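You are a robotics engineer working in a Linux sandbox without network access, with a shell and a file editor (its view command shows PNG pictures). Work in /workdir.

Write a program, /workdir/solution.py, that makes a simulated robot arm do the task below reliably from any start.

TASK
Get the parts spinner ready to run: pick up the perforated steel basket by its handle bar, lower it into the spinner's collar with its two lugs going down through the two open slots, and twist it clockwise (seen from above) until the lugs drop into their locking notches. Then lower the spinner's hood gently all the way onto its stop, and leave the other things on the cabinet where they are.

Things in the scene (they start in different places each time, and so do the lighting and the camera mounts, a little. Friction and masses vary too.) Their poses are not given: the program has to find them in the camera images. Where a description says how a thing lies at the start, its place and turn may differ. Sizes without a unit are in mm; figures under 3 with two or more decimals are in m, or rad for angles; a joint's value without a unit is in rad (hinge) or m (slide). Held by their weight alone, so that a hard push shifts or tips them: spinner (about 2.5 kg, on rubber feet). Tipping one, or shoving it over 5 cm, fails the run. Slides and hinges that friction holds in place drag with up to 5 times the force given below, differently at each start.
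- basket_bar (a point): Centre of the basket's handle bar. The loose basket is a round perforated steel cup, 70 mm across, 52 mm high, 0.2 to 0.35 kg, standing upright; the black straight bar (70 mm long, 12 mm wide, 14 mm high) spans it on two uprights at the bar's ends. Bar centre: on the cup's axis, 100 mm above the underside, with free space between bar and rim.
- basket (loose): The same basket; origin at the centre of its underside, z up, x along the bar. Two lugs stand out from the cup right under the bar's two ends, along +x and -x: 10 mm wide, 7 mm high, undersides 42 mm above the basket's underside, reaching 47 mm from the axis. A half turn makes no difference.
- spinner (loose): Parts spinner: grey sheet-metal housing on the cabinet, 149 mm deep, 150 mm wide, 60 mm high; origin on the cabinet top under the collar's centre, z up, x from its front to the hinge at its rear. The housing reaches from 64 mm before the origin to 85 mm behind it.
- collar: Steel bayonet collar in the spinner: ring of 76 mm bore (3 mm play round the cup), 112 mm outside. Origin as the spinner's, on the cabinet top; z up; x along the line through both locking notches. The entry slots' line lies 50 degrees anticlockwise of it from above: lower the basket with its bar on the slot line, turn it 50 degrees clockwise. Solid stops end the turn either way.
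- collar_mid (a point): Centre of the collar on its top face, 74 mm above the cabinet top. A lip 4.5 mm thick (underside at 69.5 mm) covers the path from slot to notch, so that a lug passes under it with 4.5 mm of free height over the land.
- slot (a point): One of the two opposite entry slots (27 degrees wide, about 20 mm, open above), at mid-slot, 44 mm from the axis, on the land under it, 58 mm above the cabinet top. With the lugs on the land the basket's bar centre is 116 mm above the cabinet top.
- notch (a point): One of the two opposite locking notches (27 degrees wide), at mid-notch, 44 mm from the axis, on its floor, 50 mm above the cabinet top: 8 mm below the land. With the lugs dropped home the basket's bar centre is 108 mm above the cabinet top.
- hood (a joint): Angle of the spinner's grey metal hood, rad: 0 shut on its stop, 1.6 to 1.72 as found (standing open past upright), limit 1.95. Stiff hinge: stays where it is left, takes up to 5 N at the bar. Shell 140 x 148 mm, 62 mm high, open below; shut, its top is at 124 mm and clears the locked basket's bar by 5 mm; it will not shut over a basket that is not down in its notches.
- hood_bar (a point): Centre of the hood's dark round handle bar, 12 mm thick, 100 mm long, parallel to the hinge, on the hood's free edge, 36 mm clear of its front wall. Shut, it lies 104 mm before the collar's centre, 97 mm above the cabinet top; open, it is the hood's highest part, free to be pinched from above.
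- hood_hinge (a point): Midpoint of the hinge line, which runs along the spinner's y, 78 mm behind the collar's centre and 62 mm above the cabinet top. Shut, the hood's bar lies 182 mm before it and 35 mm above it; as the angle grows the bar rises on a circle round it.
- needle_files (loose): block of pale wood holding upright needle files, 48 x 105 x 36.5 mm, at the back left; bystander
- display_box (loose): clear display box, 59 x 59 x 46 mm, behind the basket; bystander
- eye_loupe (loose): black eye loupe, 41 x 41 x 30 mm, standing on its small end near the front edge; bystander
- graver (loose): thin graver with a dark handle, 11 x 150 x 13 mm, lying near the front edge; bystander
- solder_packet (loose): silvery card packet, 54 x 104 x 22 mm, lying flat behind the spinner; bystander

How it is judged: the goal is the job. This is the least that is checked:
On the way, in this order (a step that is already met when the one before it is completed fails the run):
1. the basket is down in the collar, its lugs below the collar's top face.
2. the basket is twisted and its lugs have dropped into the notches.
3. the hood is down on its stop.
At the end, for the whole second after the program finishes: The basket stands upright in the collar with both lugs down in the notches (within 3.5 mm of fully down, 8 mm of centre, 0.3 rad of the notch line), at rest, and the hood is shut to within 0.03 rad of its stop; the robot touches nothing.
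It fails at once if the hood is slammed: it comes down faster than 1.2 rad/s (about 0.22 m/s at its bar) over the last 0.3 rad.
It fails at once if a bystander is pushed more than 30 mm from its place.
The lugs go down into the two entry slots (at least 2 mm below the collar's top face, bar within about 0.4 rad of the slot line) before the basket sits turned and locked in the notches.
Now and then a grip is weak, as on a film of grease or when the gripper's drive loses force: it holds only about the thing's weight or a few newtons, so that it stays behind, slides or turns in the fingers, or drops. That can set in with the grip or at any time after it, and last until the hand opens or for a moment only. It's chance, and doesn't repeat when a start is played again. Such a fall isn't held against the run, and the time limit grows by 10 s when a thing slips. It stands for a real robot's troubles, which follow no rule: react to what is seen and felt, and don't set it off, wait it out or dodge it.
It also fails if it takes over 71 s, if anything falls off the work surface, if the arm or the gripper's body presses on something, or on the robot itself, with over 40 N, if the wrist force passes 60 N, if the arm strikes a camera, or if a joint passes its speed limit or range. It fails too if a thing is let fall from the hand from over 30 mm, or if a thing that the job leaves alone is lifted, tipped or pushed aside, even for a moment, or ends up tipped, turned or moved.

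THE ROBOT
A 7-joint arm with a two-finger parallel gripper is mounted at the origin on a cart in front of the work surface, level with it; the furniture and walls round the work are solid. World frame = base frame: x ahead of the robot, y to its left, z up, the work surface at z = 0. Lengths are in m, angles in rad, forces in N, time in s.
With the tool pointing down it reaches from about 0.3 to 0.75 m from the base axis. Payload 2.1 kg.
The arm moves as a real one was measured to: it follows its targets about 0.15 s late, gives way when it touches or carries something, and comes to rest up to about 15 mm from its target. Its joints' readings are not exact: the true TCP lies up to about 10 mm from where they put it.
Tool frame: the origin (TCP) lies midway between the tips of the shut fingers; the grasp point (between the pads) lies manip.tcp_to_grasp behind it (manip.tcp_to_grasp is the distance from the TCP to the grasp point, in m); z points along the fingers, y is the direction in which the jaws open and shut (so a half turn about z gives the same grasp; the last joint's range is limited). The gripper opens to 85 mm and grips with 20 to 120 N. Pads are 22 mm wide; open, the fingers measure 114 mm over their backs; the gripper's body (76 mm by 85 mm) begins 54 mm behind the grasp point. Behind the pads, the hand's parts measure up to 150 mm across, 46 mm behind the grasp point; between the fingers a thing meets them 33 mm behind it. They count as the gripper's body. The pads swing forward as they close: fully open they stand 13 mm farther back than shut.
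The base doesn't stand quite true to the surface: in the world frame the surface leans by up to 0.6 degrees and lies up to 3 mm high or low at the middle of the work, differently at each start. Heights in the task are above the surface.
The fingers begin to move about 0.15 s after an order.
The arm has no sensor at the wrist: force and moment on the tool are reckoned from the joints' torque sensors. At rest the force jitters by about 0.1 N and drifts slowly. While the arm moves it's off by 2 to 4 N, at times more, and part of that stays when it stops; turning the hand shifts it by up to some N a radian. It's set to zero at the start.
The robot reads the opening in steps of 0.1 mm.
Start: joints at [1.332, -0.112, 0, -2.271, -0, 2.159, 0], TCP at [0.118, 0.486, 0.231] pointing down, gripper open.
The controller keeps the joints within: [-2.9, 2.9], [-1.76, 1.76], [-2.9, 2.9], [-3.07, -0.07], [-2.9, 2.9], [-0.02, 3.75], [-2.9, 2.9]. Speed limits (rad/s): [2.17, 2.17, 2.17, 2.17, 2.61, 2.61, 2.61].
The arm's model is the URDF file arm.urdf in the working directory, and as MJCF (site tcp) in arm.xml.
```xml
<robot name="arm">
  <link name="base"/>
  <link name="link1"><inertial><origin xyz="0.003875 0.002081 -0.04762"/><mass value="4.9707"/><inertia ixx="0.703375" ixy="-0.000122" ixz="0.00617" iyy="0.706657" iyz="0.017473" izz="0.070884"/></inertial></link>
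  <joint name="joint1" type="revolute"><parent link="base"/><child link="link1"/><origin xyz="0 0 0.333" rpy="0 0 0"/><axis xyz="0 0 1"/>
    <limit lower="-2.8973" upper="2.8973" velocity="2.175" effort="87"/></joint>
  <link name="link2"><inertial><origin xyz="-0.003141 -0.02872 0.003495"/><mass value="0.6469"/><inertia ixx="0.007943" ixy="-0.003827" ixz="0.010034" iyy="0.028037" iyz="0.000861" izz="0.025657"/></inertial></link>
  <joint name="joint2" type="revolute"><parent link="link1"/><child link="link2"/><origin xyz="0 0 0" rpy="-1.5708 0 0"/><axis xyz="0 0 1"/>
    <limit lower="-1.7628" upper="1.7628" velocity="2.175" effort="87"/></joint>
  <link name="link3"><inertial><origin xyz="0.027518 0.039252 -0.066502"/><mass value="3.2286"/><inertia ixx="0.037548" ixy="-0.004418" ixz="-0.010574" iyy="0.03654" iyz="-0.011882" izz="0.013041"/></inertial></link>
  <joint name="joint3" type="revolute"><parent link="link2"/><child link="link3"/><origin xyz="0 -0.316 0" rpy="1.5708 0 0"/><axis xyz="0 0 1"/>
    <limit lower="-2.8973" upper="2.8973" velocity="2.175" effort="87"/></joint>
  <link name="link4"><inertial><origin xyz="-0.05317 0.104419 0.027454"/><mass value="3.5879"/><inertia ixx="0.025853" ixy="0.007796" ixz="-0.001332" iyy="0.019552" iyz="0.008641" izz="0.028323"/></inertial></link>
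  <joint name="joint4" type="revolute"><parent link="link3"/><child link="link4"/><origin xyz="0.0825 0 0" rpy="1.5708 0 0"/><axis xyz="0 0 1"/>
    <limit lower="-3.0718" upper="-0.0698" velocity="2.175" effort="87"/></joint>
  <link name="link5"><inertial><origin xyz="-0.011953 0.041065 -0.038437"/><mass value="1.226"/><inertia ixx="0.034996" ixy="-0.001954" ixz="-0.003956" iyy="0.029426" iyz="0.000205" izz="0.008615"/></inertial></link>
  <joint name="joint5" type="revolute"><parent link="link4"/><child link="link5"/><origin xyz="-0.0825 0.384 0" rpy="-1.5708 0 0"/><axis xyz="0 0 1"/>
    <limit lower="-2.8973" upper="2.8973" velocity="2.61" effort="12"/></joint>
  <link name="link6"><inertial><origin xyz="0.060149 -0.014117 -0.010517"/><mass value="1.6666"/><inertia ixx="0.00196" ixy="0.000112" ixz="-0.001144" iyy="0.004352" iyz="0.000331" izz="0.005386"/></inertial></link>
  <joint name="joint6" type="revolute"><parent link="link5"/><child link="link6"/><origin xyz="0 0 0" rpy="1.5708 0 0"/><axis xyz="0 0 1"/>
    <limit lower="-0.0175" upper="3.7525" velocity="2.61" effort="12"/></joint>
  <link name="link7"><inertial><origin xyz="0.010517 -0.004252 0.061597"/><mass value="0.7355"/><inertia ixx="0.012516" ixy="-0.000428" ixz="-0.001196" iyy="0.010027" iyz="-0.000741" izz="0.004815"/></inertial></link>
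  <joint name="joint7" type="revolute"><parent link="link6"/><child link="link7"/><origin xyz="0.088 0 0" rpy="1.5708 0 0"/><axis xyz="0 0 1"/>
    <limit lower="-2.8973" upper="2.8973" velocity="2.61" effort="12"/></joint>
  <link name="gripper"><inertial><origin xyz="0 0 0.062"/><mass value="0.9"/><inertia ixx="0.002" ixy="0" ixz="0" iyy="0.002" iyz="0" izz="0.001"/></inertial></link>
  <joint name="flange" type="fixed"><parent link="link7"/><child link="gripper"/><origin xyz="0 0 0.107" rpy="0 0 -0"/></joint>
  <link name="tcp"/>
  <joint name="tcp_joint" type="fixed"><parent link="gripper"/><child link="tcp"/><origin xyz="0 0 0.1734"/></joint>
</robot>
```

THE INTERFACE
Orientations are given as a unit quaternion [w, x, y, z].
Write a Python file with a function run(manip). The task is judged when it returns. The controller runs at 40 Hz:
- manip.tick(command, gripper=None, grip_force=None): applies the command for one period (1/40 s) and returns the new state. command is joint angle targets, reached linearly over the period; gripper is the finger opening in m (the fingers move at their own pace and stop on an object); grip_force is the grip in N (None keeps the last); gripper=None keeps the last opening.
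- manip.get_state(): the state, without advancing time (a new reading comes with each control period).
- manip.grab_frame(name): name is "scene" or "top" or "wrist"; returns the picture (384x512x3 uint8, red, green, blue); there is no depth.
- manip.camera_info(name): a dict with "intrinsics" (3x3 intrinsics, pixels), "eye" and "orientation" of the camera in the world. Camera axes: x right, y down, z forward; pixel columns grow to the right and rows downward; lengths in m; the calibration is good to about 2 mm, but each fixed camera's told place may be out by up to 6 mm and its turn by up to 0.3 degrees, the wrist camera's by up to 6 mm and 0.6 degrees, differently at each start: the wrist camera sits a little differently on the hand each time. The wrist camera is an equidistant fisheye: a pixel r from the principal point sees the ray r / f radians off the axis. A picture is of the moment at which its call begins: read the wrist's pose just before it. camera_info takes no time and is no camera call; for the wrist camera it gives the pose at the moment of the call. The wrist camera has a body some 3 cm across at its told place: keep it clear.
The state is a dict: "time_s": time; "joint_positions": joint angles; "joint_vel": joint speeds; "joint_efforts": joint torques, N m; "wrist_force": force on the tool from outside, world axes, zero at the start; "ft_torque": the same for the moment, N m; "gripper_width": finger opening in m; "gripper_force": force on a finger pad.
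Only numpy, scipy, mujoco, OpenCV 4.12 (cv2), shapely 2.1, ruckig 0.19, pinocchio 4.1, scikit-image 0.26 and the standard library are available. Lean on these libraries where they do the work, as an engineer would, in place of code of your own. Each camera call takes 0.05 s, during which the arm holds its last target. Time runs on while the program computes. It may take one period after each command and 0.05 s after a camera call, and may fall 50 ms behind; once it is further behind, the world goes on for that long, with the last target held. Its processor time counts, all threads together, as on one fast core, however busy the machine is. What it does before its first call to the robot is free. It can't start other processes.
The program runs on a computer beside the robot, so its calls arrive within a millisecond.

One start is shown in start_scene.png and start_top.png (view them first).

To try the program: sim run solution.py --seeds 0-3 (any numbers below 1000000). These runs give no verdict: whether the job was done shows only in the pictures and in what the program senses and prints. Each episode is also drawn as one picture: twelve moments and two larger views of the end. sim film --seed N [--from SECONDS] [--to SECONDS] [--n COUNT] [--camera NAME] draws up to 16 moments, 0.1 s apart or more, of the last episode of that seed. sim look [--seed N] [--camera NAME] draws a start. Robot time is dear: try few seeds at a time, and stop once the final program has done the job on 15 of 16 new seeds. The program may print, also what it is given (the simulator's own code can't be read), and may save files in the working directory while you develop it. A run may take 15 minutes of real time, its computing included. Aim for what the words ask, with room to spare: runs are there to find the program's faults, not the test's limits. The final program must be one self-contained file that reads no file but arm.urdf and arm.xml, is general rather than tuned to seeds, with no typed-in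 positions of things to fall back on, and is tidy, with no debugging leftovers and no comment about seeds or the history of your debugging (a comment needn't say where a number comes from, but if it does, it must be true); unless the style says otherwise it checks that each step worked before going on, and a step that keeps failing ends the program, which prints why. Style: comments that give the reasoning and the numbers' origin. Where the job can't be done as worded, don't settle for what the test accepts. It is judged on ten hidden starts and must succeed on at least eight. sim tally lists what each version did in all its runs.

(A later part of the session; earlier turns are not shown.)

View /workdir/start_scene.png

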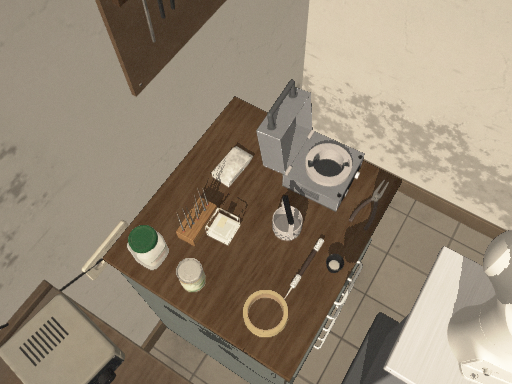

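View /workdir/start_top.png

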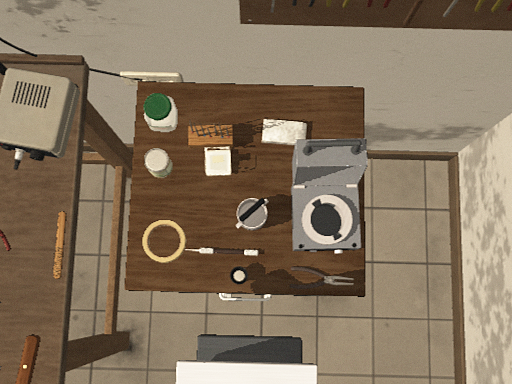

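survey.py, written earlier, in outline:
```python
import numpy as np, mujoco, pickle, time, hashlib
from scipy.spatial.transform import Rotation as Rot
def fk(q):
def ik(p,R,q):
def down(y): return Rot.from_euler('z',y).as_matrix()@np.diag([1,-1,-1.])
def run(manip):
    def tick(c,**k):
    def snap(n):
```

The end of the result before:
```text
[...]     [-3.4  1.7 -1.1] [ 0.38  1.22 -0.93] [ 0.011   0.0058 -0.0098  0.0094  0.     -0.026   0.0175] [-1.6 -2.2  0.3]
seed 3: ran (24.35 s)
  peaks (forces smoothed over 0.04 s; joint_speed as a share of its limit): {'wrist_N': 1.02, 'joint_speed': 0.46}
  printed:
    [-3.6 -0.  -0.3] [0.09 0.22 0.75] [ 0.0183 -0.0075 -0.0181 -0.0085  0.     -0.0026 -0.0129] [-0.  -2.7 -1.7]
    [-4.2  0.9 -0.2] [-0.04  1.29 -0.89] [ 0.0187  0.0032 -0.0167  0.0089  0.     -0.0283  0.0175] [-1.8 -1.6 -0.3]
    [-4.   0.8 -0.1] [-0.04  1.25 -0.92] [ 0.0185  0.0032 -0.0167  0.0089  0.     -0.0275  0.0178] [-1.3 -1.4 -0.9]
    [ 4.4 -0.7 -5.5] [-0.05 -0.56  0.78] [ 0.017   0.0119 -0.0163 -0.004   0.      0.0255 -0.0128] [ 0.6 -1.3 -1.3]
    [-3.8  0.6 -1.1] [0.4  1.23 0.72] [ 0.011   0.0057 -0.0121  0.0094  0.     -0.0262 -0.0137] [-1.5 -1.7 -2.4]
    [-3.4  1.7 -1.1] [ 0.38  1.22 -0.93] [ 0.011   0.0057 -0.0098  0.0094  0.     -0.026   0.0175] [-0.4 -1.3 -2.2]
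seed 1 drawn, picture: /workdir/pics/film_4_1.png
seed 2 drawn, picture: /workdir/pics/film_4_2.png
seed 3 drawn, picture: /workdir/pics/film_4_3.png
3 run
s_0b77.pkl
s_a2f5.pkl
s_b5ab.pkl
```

```bash
cd /workdir; python -c "import matplotlib; print(matplotlib.__version__)"; cat > v.py <<'E'
import pickle,glob,cv2,numpy as np
from survey import *
rows=[]
for f in sorted(glob.glob('data/s_*.pkl')):
    log,pics=pickle.load(open(f,'rb'))
    w=[p for p in pics if p[0]=='wrist']
    rows.append(np.hstack([w[i][3][...,::-1] for i in (2,4,5,6)]))
    for n,i,s,im in w[::3]:
        p,R=fk(s['joint_positions']); Rc=Rot.from_quat(i['orientation'],scalar_first=True).as_matrix()
        print(np.round(R.T@(i['eye']-p)*1000,2),np.round(Rot.from_matrix(R.T@Rc).as_rotvec(degrees=True),2),np.round(i['intrinsics'][[0,0,1],[0,2,2]],1),s['gripper_width'])
cv2.imwrite('m.png',np.vstack(rows))
np.set_printoptions(precision=4,suppress=True,linewidth=200)
for c,s in log[-360::6]:
    print(np.round(fk(c)[0]*1000,1),np.round(fk(s['joint_positions'])[0]*1000,1),s['joint_positions']-c,np.round(s['wrist_force'],1))
E
python v.py
```

View /workdir/m.png

```text
[ -73.03   17.64 -141.87] [-13.08  13.12 -89.28] [297.3 254.6 193.2] 0.085344
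[ -73.03   17.63 -141.87] [-13.08  13.12 -89.28] [297.3 254.6 193.2] 0.045024
[ -73.03   17.63 -141.87] [-13.08  13.12 -89.28] [297.3 254.6 193.2] 0.085008
[ -73.03   17.64 -141.86] [-13.08  13.12 -89.28] [297.3 254.6 193.2] 0.085344
[ -73.03   17.64 -141.86] [-13.08  13.12 -89.28] [297.3 254.6 193.2] 0.045024
[ -73.03   17.64 -141.86] [-13.08  13.12 -89.29] [297.3 254.6 193.2] 0.085008
[ -73.02   17.64 -141.87] [-13.08  13.12 -89.28] [297.3 254.6 193.2] 0.085344
[ -73.03   17.63 -141.86] [-13.08  13.12 -89.29] [297.3 254.6 193.2] 0.045024
[ -73.03   17.63 -141.86] [-13.08  13.12 -89.29] [297.3 254.6 193.2] 0.085008
[ 480. -150.  170.] [ 476.7 -148.3  168.9] [ 0.011   0.0058 -0.0098  0.0095  0.     -0.026   0.0174] [-2.2  0.4  1.1]
[ 483.7 -150.   170. ] [ 476.8 -148.3  169. ] [ 0.0088 -0.004  -0.0097 -0.0025  0.     -0.0231  0.0152] [-2.6  0.7  1. ]
[ 487.1 -150.   170. ] [ 478.  -148.1  169.4] [ 0.0068 -0.0127 -0.0087 -0.013   0.     -0.018   0.0133] [-3.1  0.9  0.6]
[ 489.7 -150.   170. ] [ 480.  -147.9  170.8] [ 0.0053 -0.0193 -0.007  -0.0179  0.     -0.0159  0.0118] [-3.5  0.5 -0.8]
[ 491.4 -150.   170. ] [ 482.4 -148.   171.4] [ 0.0044 -0.0196 -0.0058 -0.0171  0.     -0.0148  0.0108] [-3.5  1.1 -0.7]
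[ 492. -150.  170.] [ 484.3 -148.3  170.8] [ 0.004  -0.0149 -0.0052 -0.013   0.     -0.0144  0.0105] [-3.   1.1  0. ]
[ 491.4 -150.   170. ] [ 485.3 -148.5  170.4] [ 0.0043 -0.0097 -0.005  -0.0077  0.     -0.0148  0.0108] [-3.2  1.5 -0.2]
[ 489.7 -150.   170. ] [ 485.4 -148.5  170.3] [ 0.0053 -0.0049 -0.005  -0.0019  0.     -0.0159  0.0118] [-3.6  1.2 -0.1]
[ 487.1 -150.   170. ] [ 485.4 -148.5  170.3] [ 0.0068  0.002  -0.005   0.0068  0.     -0.0177  0.0133] [-3.7  1.2  0. ]
[ 483.7 -150.   170. ] [ 485.2 -148.4  170.1] [ 0.0088  0.0108 -0.005   0.0172  0.     -0.0198  0.0152] [-3.4  0.9 -0.2]
[ 480. -150.  170.] [ 483.5 -147.9  168.6] [ 0.011   0.0205 -0.005   0.0255  0.     -0.022   0.0174] [-2.2 -0.1  0.7]
[ 476.3 -150.   170. ] [ 481.  -147.8  166.5] [ 0.012   0.0303 -0.005   0.0325  0.     -0.0242  0.0196] [-2.9 -0.2 -0.7]
[ 472.9 -150.   170. ] [ 478.2 -148.2  165.3] [ 0.0116  0.0362 -0.005   0.0368  0.     -0.0261  0.021 ] [-2.7  0.9 -1. ]
[ 470.3 -150.   170. ] [ 474.8 -148.3  165.6] [ 0.011   0.0347 -0.005   0.0358  0.     -0.0275  0.0209] [-3.6  1.5 -0.9]
[ 468.6 -150.   170. ] [ 471.7 -148.   166.1] [ 0.0106  0.0301 -0.005   0.0318  0.     -0.0285  0.0206] [-3.3 -0.6  0.3]
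[ 468. -150.  170.] [ 469.5 -147.8  166.4] [ 0.0101  0.0256 -0.005   0.027   0.     -0.0288  0.02  ] [-3.  -0.5  0.5]
[ 468.6 -150.   170. ] [ 468.6 -147.7  166.5] [ 0.0094  0.0216 -0.005   0.0225  0.     -0.0285  0.0192] [-2.9 -0.4  0.4]
[ 470.3 -150.   170. ] [ 468.6 -147.7  166.5] [ 0.0084  0.017  -0.005   0.017   0.     -0.0274  0.0182] [-2.9 -0.2  0.1]
[ 472.9 -150.   170. ] [ 469.  -147.8  166.6] [ 0.0067  0.01   -0.005   0.0085  0.     -0.0243  0.0165] [-3.8 -0.1  0.7]
[ 476.3 -150.   170. ] [ 469.9 -148.1  166.9] [ 0.0047  0.0012 -0.005  -0.0021  0.     -0.0195  0.0145] [-4.1 -0.3  0.3]
[ 480. -150.  170.] [ 471.3 -148.5  168. ] [ 0.0025 -0.0086 -0.0049 -0.0115  0.     -0.0163  0.0123] [-4.4 -0.2 -0.2]
[ 480.  -146.3  170. ] [ 473.6 -148.5  169.9] [-0.0046 -0.0056 -0.0035 -0.0034  0.     -0.017   0.0053] [-4.   0.6  0.3]
[ 480.  -142.9  170. ] [ 474.5 -146.   170. ] [-0.0099 -0.0029  0.0008  0.0002  0.     -0.0176 -0.0011] [-3.7  0.2  0.8]
[ 480.  -140.3  170. ] [ 475.5 -142.9  170. ] [-0.0102 -0.0008  0.0025  0.0028  0.     -0.018  -0.0062] [-2.5 -0.3 -0.5]
[ 480.  -138.6  170. ] [ 476.1 -140.6  170. ] [-0.0087  0.0005  0.0026  0.0044  0.     -0.0183 -0.0095] [-2.8 -0.  -0.4]
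[ 480. -138.  170.] [ 476.5 -139.3  170. ] [-0.007   0.0009  0.0026  0.0049  0.     -0.0184 -0.0106] [-2.8  0.7 -0.5]
[ 480.  -138.6  170. ] [ 476.7 -138.9  170. ] [-0.005   0.0005  0.0026  0.0044  0.     -0.0183 -0.0095] [-2.8  0.9  0. ]
[ 480.  -140.3  170. ] [ 476.7 -138.9  170. ] [-0.0017 -0.0008  0.0026  0.0028  0.     -0.018  -0.0062] [-2.8  1.1  0.1]
[ 480.  -142.9  170. ] [ 476.7 -138.9  170. ] [ 0.0034 -0.0029  0.0026  0.0002  0.     -0.0176 -0.0011] [-2.8  0.9  0.2]
[ 480.  -146.3  170. ] [ 476.5 -139.5  170. ] [ 0.0093 -0.0056  0.0017 -0.003   0.     -0.017   0.0052] [-3.   0.6  0.5]
[ 480. -150.  170.] [ 475.6 -142.4  170. ] [ 0.0115 -0.0086  0.0004 -0.0067  0.     -0.0163  0.0123] [-3.5  0.8  0.1]
[ 480.  -153.7  170. ] [ 474.6 -146.   170.1] [ 0.0115 -0.0117 -0.0001 -0.0104  0.     -0.0156  0.0193] [-2.6  1.  -0.7]
[ 480.  -157.1  170. ] [ 474.2 -149.3  170.6] [ 0.0113 -0.0144 -0.0001 -0.0126  0.     -0.0149  0.0244] [-1.8  0.8 -1.4]
[ 480.  -159.7  170. ] [ 474.1 -152.5  170.9] [ 0.0101 -0.0154 -0.0001 -0.0131  0.     -0.0144  0.0247] [-2.1 -0.1  0.5]
[ 480.  -161.4  170. ] [ 474.2 -155.2  170.7] [ 0.0082 -0.0142 -0.0001 -0.0122  0.     -0.0141  0.0232] [-2.2 -1.  -0.4]
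[ 480. -162.  170.] [ 474.4 -156.8  170.6] [ 0.0063 -0.0125 -0.0001 -0.0106  0.     -0.0139  0.0211] [-2.2 -0.4  0.3]
[ 480.  -161.4  170. ] [ 474.5 -157.3  170.5] [ 0.0043 -0.011  -0.0001 -0.009   0.     -0.0141  0.0189] [-1.6 -0.2 -0.1]
[ 480.  -159.7  170. ] [ 474.6 -157.3  170.5] [ 0.0011 -0.0095 -0.0001 -0.0071  0.     -0.0144  0.0157] [-1.6 -0.5 -0.2]
[ 480.  -157.1  170. ] [ 474.6 -157.3  170.5] [-0.0039 -0.0072 -0.0001 -0.0043  0.     -0.0149  0.0107] [-1.9 -0.3  0.1]
[ 480.  -153.7  170. ] [ 474.8 -156.7  170.5] [-0.0098 -0.0044  0.0009 -0.0008  0.     -0.0156  0.0044] [-2.3 -1.4 -0.2]
[ 480. -150.  170.] [ 475.7 -153.8  170.5] [-0.0123 -0.0013  0.0025  0.003   0.     -0.0163 -0.0026] [-2.6 -1.6 -0.1]
[ 480.  -150.   173.7] [ 476.8 -150.6  170.5] [-0.0058  0.0047  0.0029 -0.0006  0.     -0.0067 -0.0026] [-2.8 -0.3 -0.8]
[ 480.  -150.   177.1] [ 477.2 -150.1  170.8] [-0.0046  0.01    0.0029 -0.0033  0.      0.0019 -0.0026] [-2.9 -0.6 -1.1]
[ 480.  -150.   179.7] [ 479.2 -150.7  172.7] [-0.0046  0.0142  0.0029 -0.0016  0.      0.0088 -0.0026] [-2.4  0.7 -2.2]
[ 480.  -150.   181.4] [ 481.1 -151.3  174.5] [-0.0046  0.0166  0.0029  0.0007  0.      0.0132 -0.0026] [-2.2 -0.7 -0.7]
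[ 480. -150.  182.] [ 481.9 -151.5  175.8] [-0.0046  0.0159  0.0029  0.0013  0.      0.0148 -0.0026] [-3.1 -1.6  0.7]
[ 480.  -150.   181.4] [ 482.2 -151.6  176.6] [-0.0046  0.0136  0.0029  0.002   0.      0.0132 -0.0026] [-3.1 -1.8 -0.2]
[ 480.  -150.   179.7] [ 482.2 -151.6  176.6] [-0.0046  0.011   0.0029  0.0038  0.      0.0088 -0.0026] [-3.  -1.7 -0.1]
[ 480.  -150.   177.1] [ 482.2 -151.6  176.6] [-0.0046  0.0068  0.0029  0.0065  0.      0.0019 -0.0026] [-2.7 -1.8 -0.3]
[ 480.  -150.   173.7] [ 481.4 -151.4  175.8] [-0.0046  0.0015  0.0029  0.0081  0.     -0.0067 -0.0026] [-2.6 -1.   0.7]
[ 480. -150.  170.] [ 479.1 -150.6  173.7] [-0.0046 -0.0045  0.0029  0.0066  0.     -0.0163 -0.0026] [-3.  -0.2  1.4]
[ 480.  -150.   166.3] [ 476.8 -149.9  171.1] [-0.0046 -0.0095  0.0029  0.0054  0.     -0.0259 -0.0026] [-2.2 -0.6  1. ]
[ 480.  -150.   162.9] [ 475.2 -149.4  167.8] [-0.0046 -0.0101  0.0029  0.0066  0.     -0.0344 -0.0026] [-0.6  0.5  0.9]
[ 480.  -150.   160.3] [ 474.9 -149.3  164.4] [-0.0046 -0.0079  0.0029  0.0076  0.     -0.0362 -0.0026] [-3.5  0.2  1.1]
[ 480.  -150.   158.6] [ 475.  -149.4  161.5] [-0.0046 -0.0053  0.0029  0.0076  0.     -0.0341 -0.0026] [-2.   0.2  0.3]
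[ 480. -150.  158.] [ 475.1 -149.4  159.8] [-0.0046 -0.0031  0.0029  0.0071  0.     -0.0314 -0.0026] [-2.4 -0.1  0.5]
[ 480.  -150.   158.6] [ 475.2 -149.4  159.4] [-0.0046 -0.0013  0.0029  0.0062  0.     -0.0284 -0.0026] [-2.5 -0.1  1. ]
[ 480.  -150.   160.3] [ 475.3 -149.4  159.4] [-0.0046  0.0016  0.0029  0.0047  0.     -0.0238 -0.0026] [-2.6 -0.1  1.1]
[ 480.  -150.   162.9] [ 475.3 -149.4  159.4] [-0.0046  0.0061  0.0029  0.0024  0.     -0.0169 -0.0026] [-2.5  0.1  1.2]
[ 480.  -150.   166.3] [ 475.9 -149.6  159.9] [-0.0046  0.0117  0.0029  0.0005  0.     -0.0082 -0.0026] [-2.2 -0.2  0.9]
Traceback (most recent call last):
  File "<string>", line 1, in <module>
    import matplotlib; print(matplotlib.__version__)
    ^^^^^^^^^^^^^^^^^
ModuleNotFoundError: No module named 'matplotlib'
```

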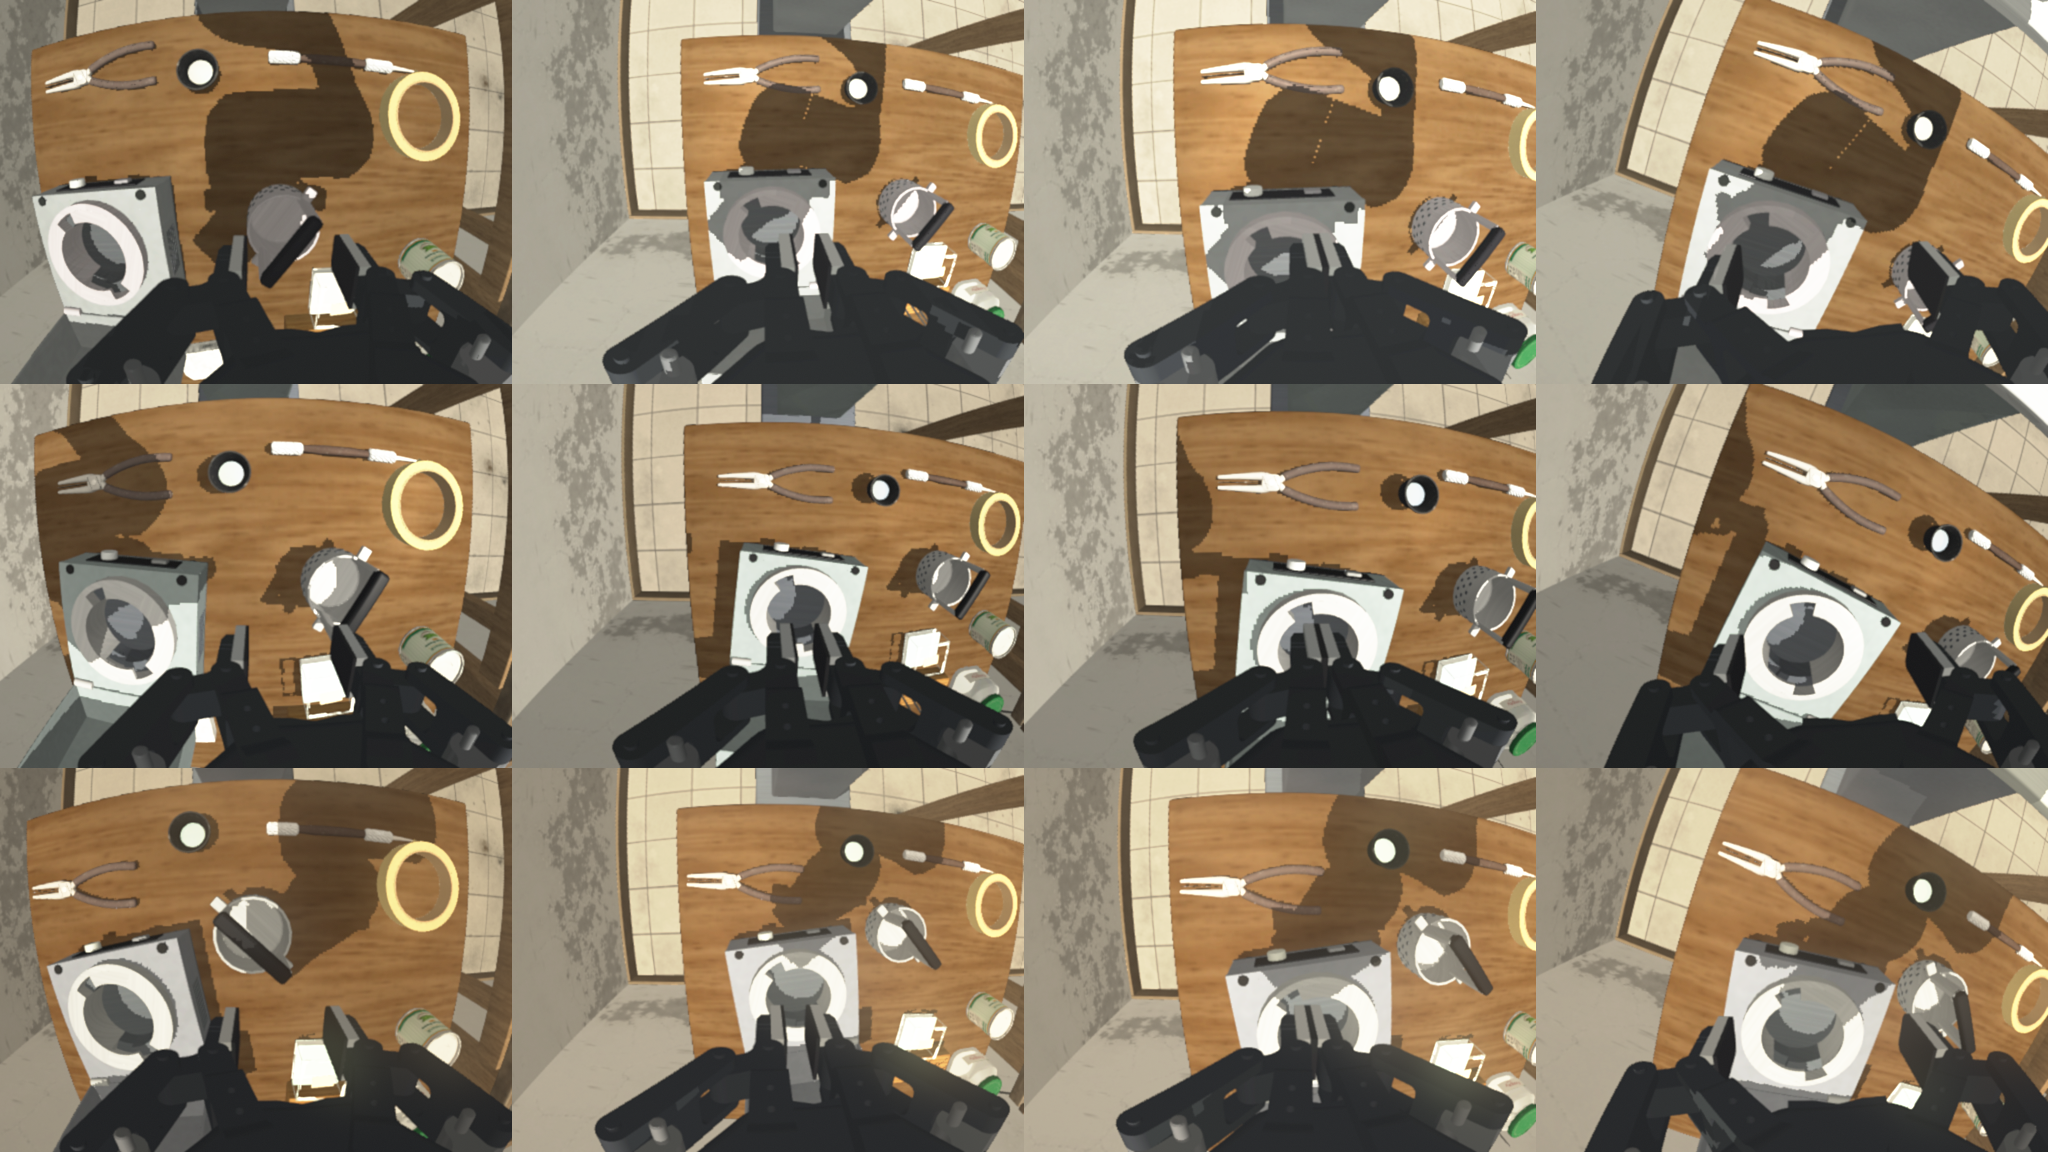

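```bash
cd /workdir; cat > idn.py <<'E'
import pickle,glob,numpy as np,mujoco
from survey import *
np.set_printoptions(precision=3,suppress=True,linewidth=200)
log,pics=pickle.load(open(sorted(glob.glob('data/s_*.pkl'))[0],'rb'))
C=np.array([c for c,s in log]);Q=np.array([s['joint_positions'] for c,s in log]);V=np.array([s['joint_vel'] for c,s in log]);T=np.array([s['time_s'] for c,s in log])
A=np.gradient(V,axis=0)*40
Js=[];Ma=[]
for q,v,a in zip(Q,V,A):
    d.qpos[:]=q;d.qvel[:]=0;mujoco.mj_forward(m,d);g=d.qfrc_bias.copy();d.qvel[:]=v;mujoco.mj_forward(m,d)
    J=np.zeros((6,7));mujoco.mj_jacSite(m,d,J[:3],J[3:],0);Js.append(J);r=np.zeros(7);mujoco.mj_mulM(m,d,r,a);Ma.append(r+d.qfrc_bias-g)
Js=np.array(Js);Ma=np.array(Ma)
from scipy.optimize import least_squares
Kq=np.array([40,30,50,25,35,25,10.]);Dq=np.array([4,6,5,5,3,2,1.])
for off in (0,.1734,):
 for dl in (0,1,2,3):
  E=np.roll(C,dl,0)-Q; rows=[];y=[]
  for k in range(5,len(Q)):
    J=Js[k].copy(); r=np.array([0,0,off]); J[:3]+=np.cross(J[3:].T,r).T
    for j in range(7):
        if abs(V[k,j])>0.015:
            x=np.zeros(4+21); x[0]=(J[:3].T@J[:3]@E[k])[j];x[1]=(J[3:].T@J[3:]@E[k])[j];x[2]=-(J[:3].T@J[:3]@V[k])[j];x[3]=-(J[3:].T@J[3:]@V[k])[j]
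            x[4+j]=-np.sign(V[k,j]);x[11+j]=-V[k,j];x[18+j]=-1
            rows.append(x);y.append(Ma[k,j]-Kq[j]*E[k,j])
  X=np.array(rows);y=np.array(y);p=np.linalg.lstsq(X,y,rcond=None)[0];print(off,dl,np.std(X@p-y),p[:4],p[4:11],p[11:18],p[18:])
E
python idn.py
python -c "
import pickle,glob,cv2,numpy as np
F=[pickle.load(open(f,'rb'))[1] for f in sorted(glob.glob('data/s_*.pkl'))]
W=[[p[3][...,::-1] for p in P if p[0]=='wrist'] for P in F]
c=lambda im,x,y:cv2.resize(im[y-80:y+80,x-80:x+80],None,fx=4,fy=4,interpolation=cv2.INTER_CUBIC)
cv2.imwrite('m.png',np.vstack([np.hstack([c(W[0][2],285,235),c(W[1][2],340,200),c(W[2][2],250,170)]),np.hstack([c(W[0][2],100,250),c(W[1][6],265,260),c(W[2][6],265,260)])]))"
```

View /workdir/m.png

```text
0 0 0.2009917374725923 [342.557  -3.066  32.715  -0.41 ] [ 0.637  0.797  0.55   0.722 -0.     0.967  0.168] [ 8.439  5.82   2.597 -1.703  0.     3.908  1.707] [-0.154 -0.563  0.01   0.331  0.     0.099  0.032]
0 1 0.2172832727670749 [430.326  -1.872  32.752  -0.085] [ 0.708  0.833  0.646  0.8   -0.     1.069  0.171] [ 7.519  6.083  1.067 -2.987 -0.     3.53   1.421] [-0.135 -0.678 -0.023  0.474  0.     0.131  0.017]
0 2 0.2548046553674238 [519.698  -2.234  28.997  -0.042] [ 0.786  0.866  0.707  0.888 -0.     1.148  0.16 ] [ 6.495  6.525 -1.003 -4.087 -0.     3.085  1.131] [-0.112 -0.779 -0.015  0.603  0.     0.15   0.012]
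0 3 0.3045638219561281 [592.935  -4.494  20.398  -0.223] [ 0.853  0.883  0.72   0.966 -0.     1.178  0.132] [ 5.392  7.047 -2.699 -4.752  0.     2.561  0.851] [-0.09  -0.843  0.029  0.688  0.     0.15   0.019]
0.1734 0 0.15061358749091622 [367.106   1.747  37.18    0.464] [ 0.641  1.077  0.365  0.582 -0.     0.652  0.223] [ 7.97   5.326  9.139  4.666 -0.     3.581  1.754] [-0.16  -0.579  0.121  0.173  0.     0.081  0.007]
0.1734 1 0.11405314903305483 [494.728   7.302  40.216   1.404] [ 0.735  1.226  0.495  0.62  -0.     0.727  0.271] [ 7.074  5.534  8.731  4.982 -0.     3.15   1.473] [-0.14  -0.765  0.06   0.336  0.     0.136 -0.032]
0.1734 2 0.07873142299136106 [664.947  13.665  40.345   2.198] [ 0.87   1.425  0.628  0.679 -0.     0.815  0.331] [6.087 6.082 7.397 5.626 0.    2.662 1.175] [-0.111 -1.003  0.026  0.54   0.     0.198 -0.071]
0.1734 3 0.09146304402974005 [866.74   18.658  34.173   2.504] [ 1.042  1.656  0.722  0.758 -0.     0.881  0.385] [ 4.967  7.103  6.174  6.77  -0.     2.081  0.875] [-0.071 -1.259  0.039  0.755  0.     0.253 -0.097]
```

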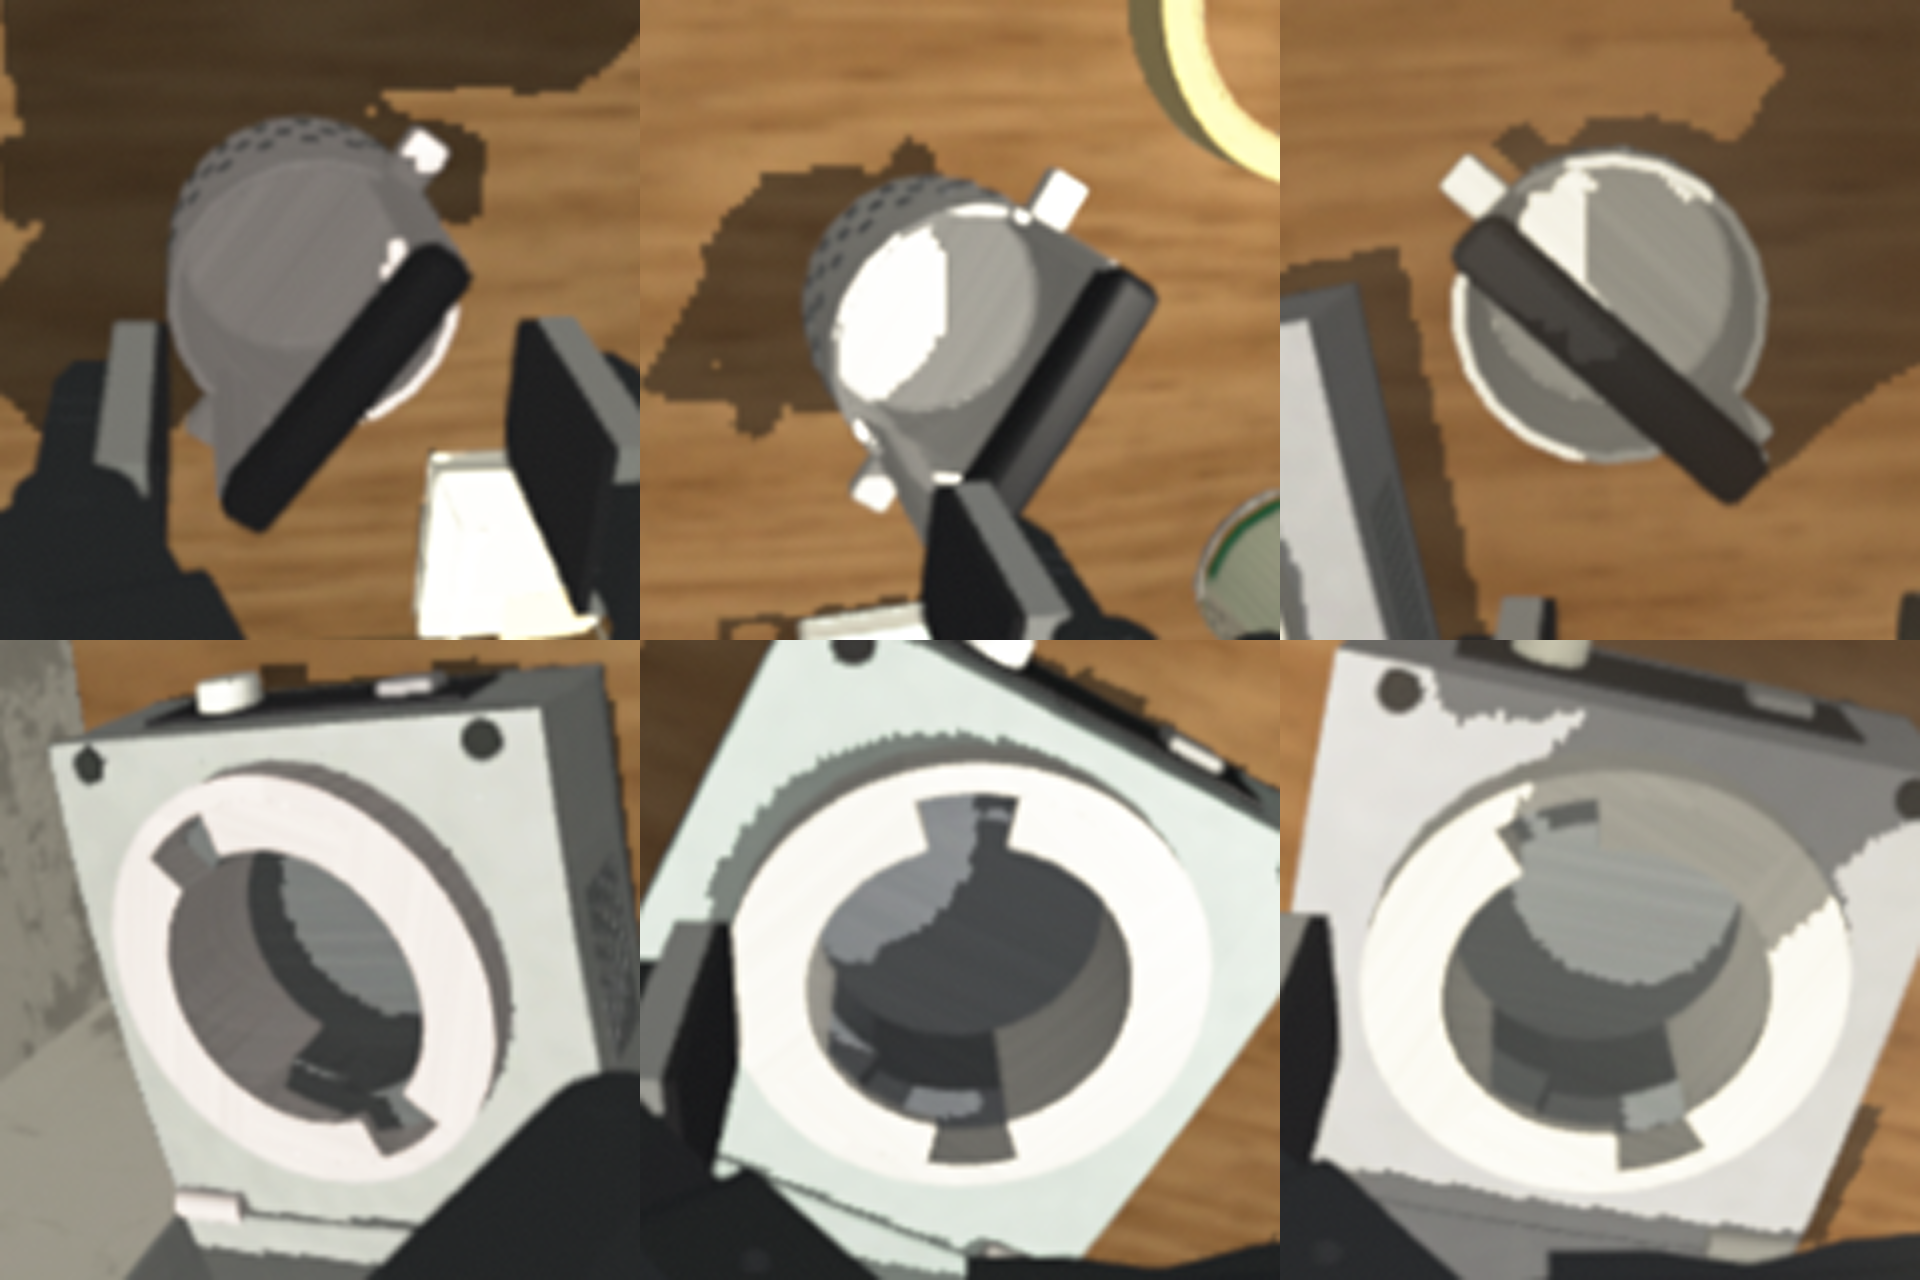

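```bash
cd /workdir; cat > v2.py <<'E'
import pickle,glob,cv2,numpy as np
from survey import *
F=[pickle.load(open(f,'rb'))[1] for f in sorted(glob.glob('data/s_*.pkl'))]
rows=[]
for P in F:
    W=[p for p in P if p[0]=='wrist'];r=[]
    for k in (0,5):
        n,i,s,im=W[k]; p,R=fk(s['joint_positions']);Rc=Rot.from_quat(i['orientation'],scalar_first=True).as_matrix();K=i['intrinsics']
        x0,x1=(140,440) if k==0 else (220,380)
        im=(255*(im[220:340,x0:x1,::-1]/255.)**.6).astype(np.uint8)
        im=cv2.resize(im,None,fx=4,fy=4,interpolation=cv2.INTER_CUBIC);w=s['gripper_width'];tip=-.013*(k==0)
        for sy in(-1,1):
          for x in(-.011,.011):
            for y in (0,.0075):
              for z in (0,-.0375):
                c=(p+R@[x,sy*(w/2+y),tip+z]-i['eye'])@Rc;rr=np.hypot(*c[:2]);u=c[:2]/rr*np.arctan2(rr,c[2])*K[0,0]+K[:2,2]
                cv2.circle(im,tuple(((u-[x0,220]+.5)*4).astype(int)),3,(0,0,255) if x<0 else (255,0,0),-1)
        r.append(im)
    rows.append(np.hstack(r))
cv2.imwrite('m.png',np.vstack(rows))
E
python v2.py
```

View /workdir/m.png

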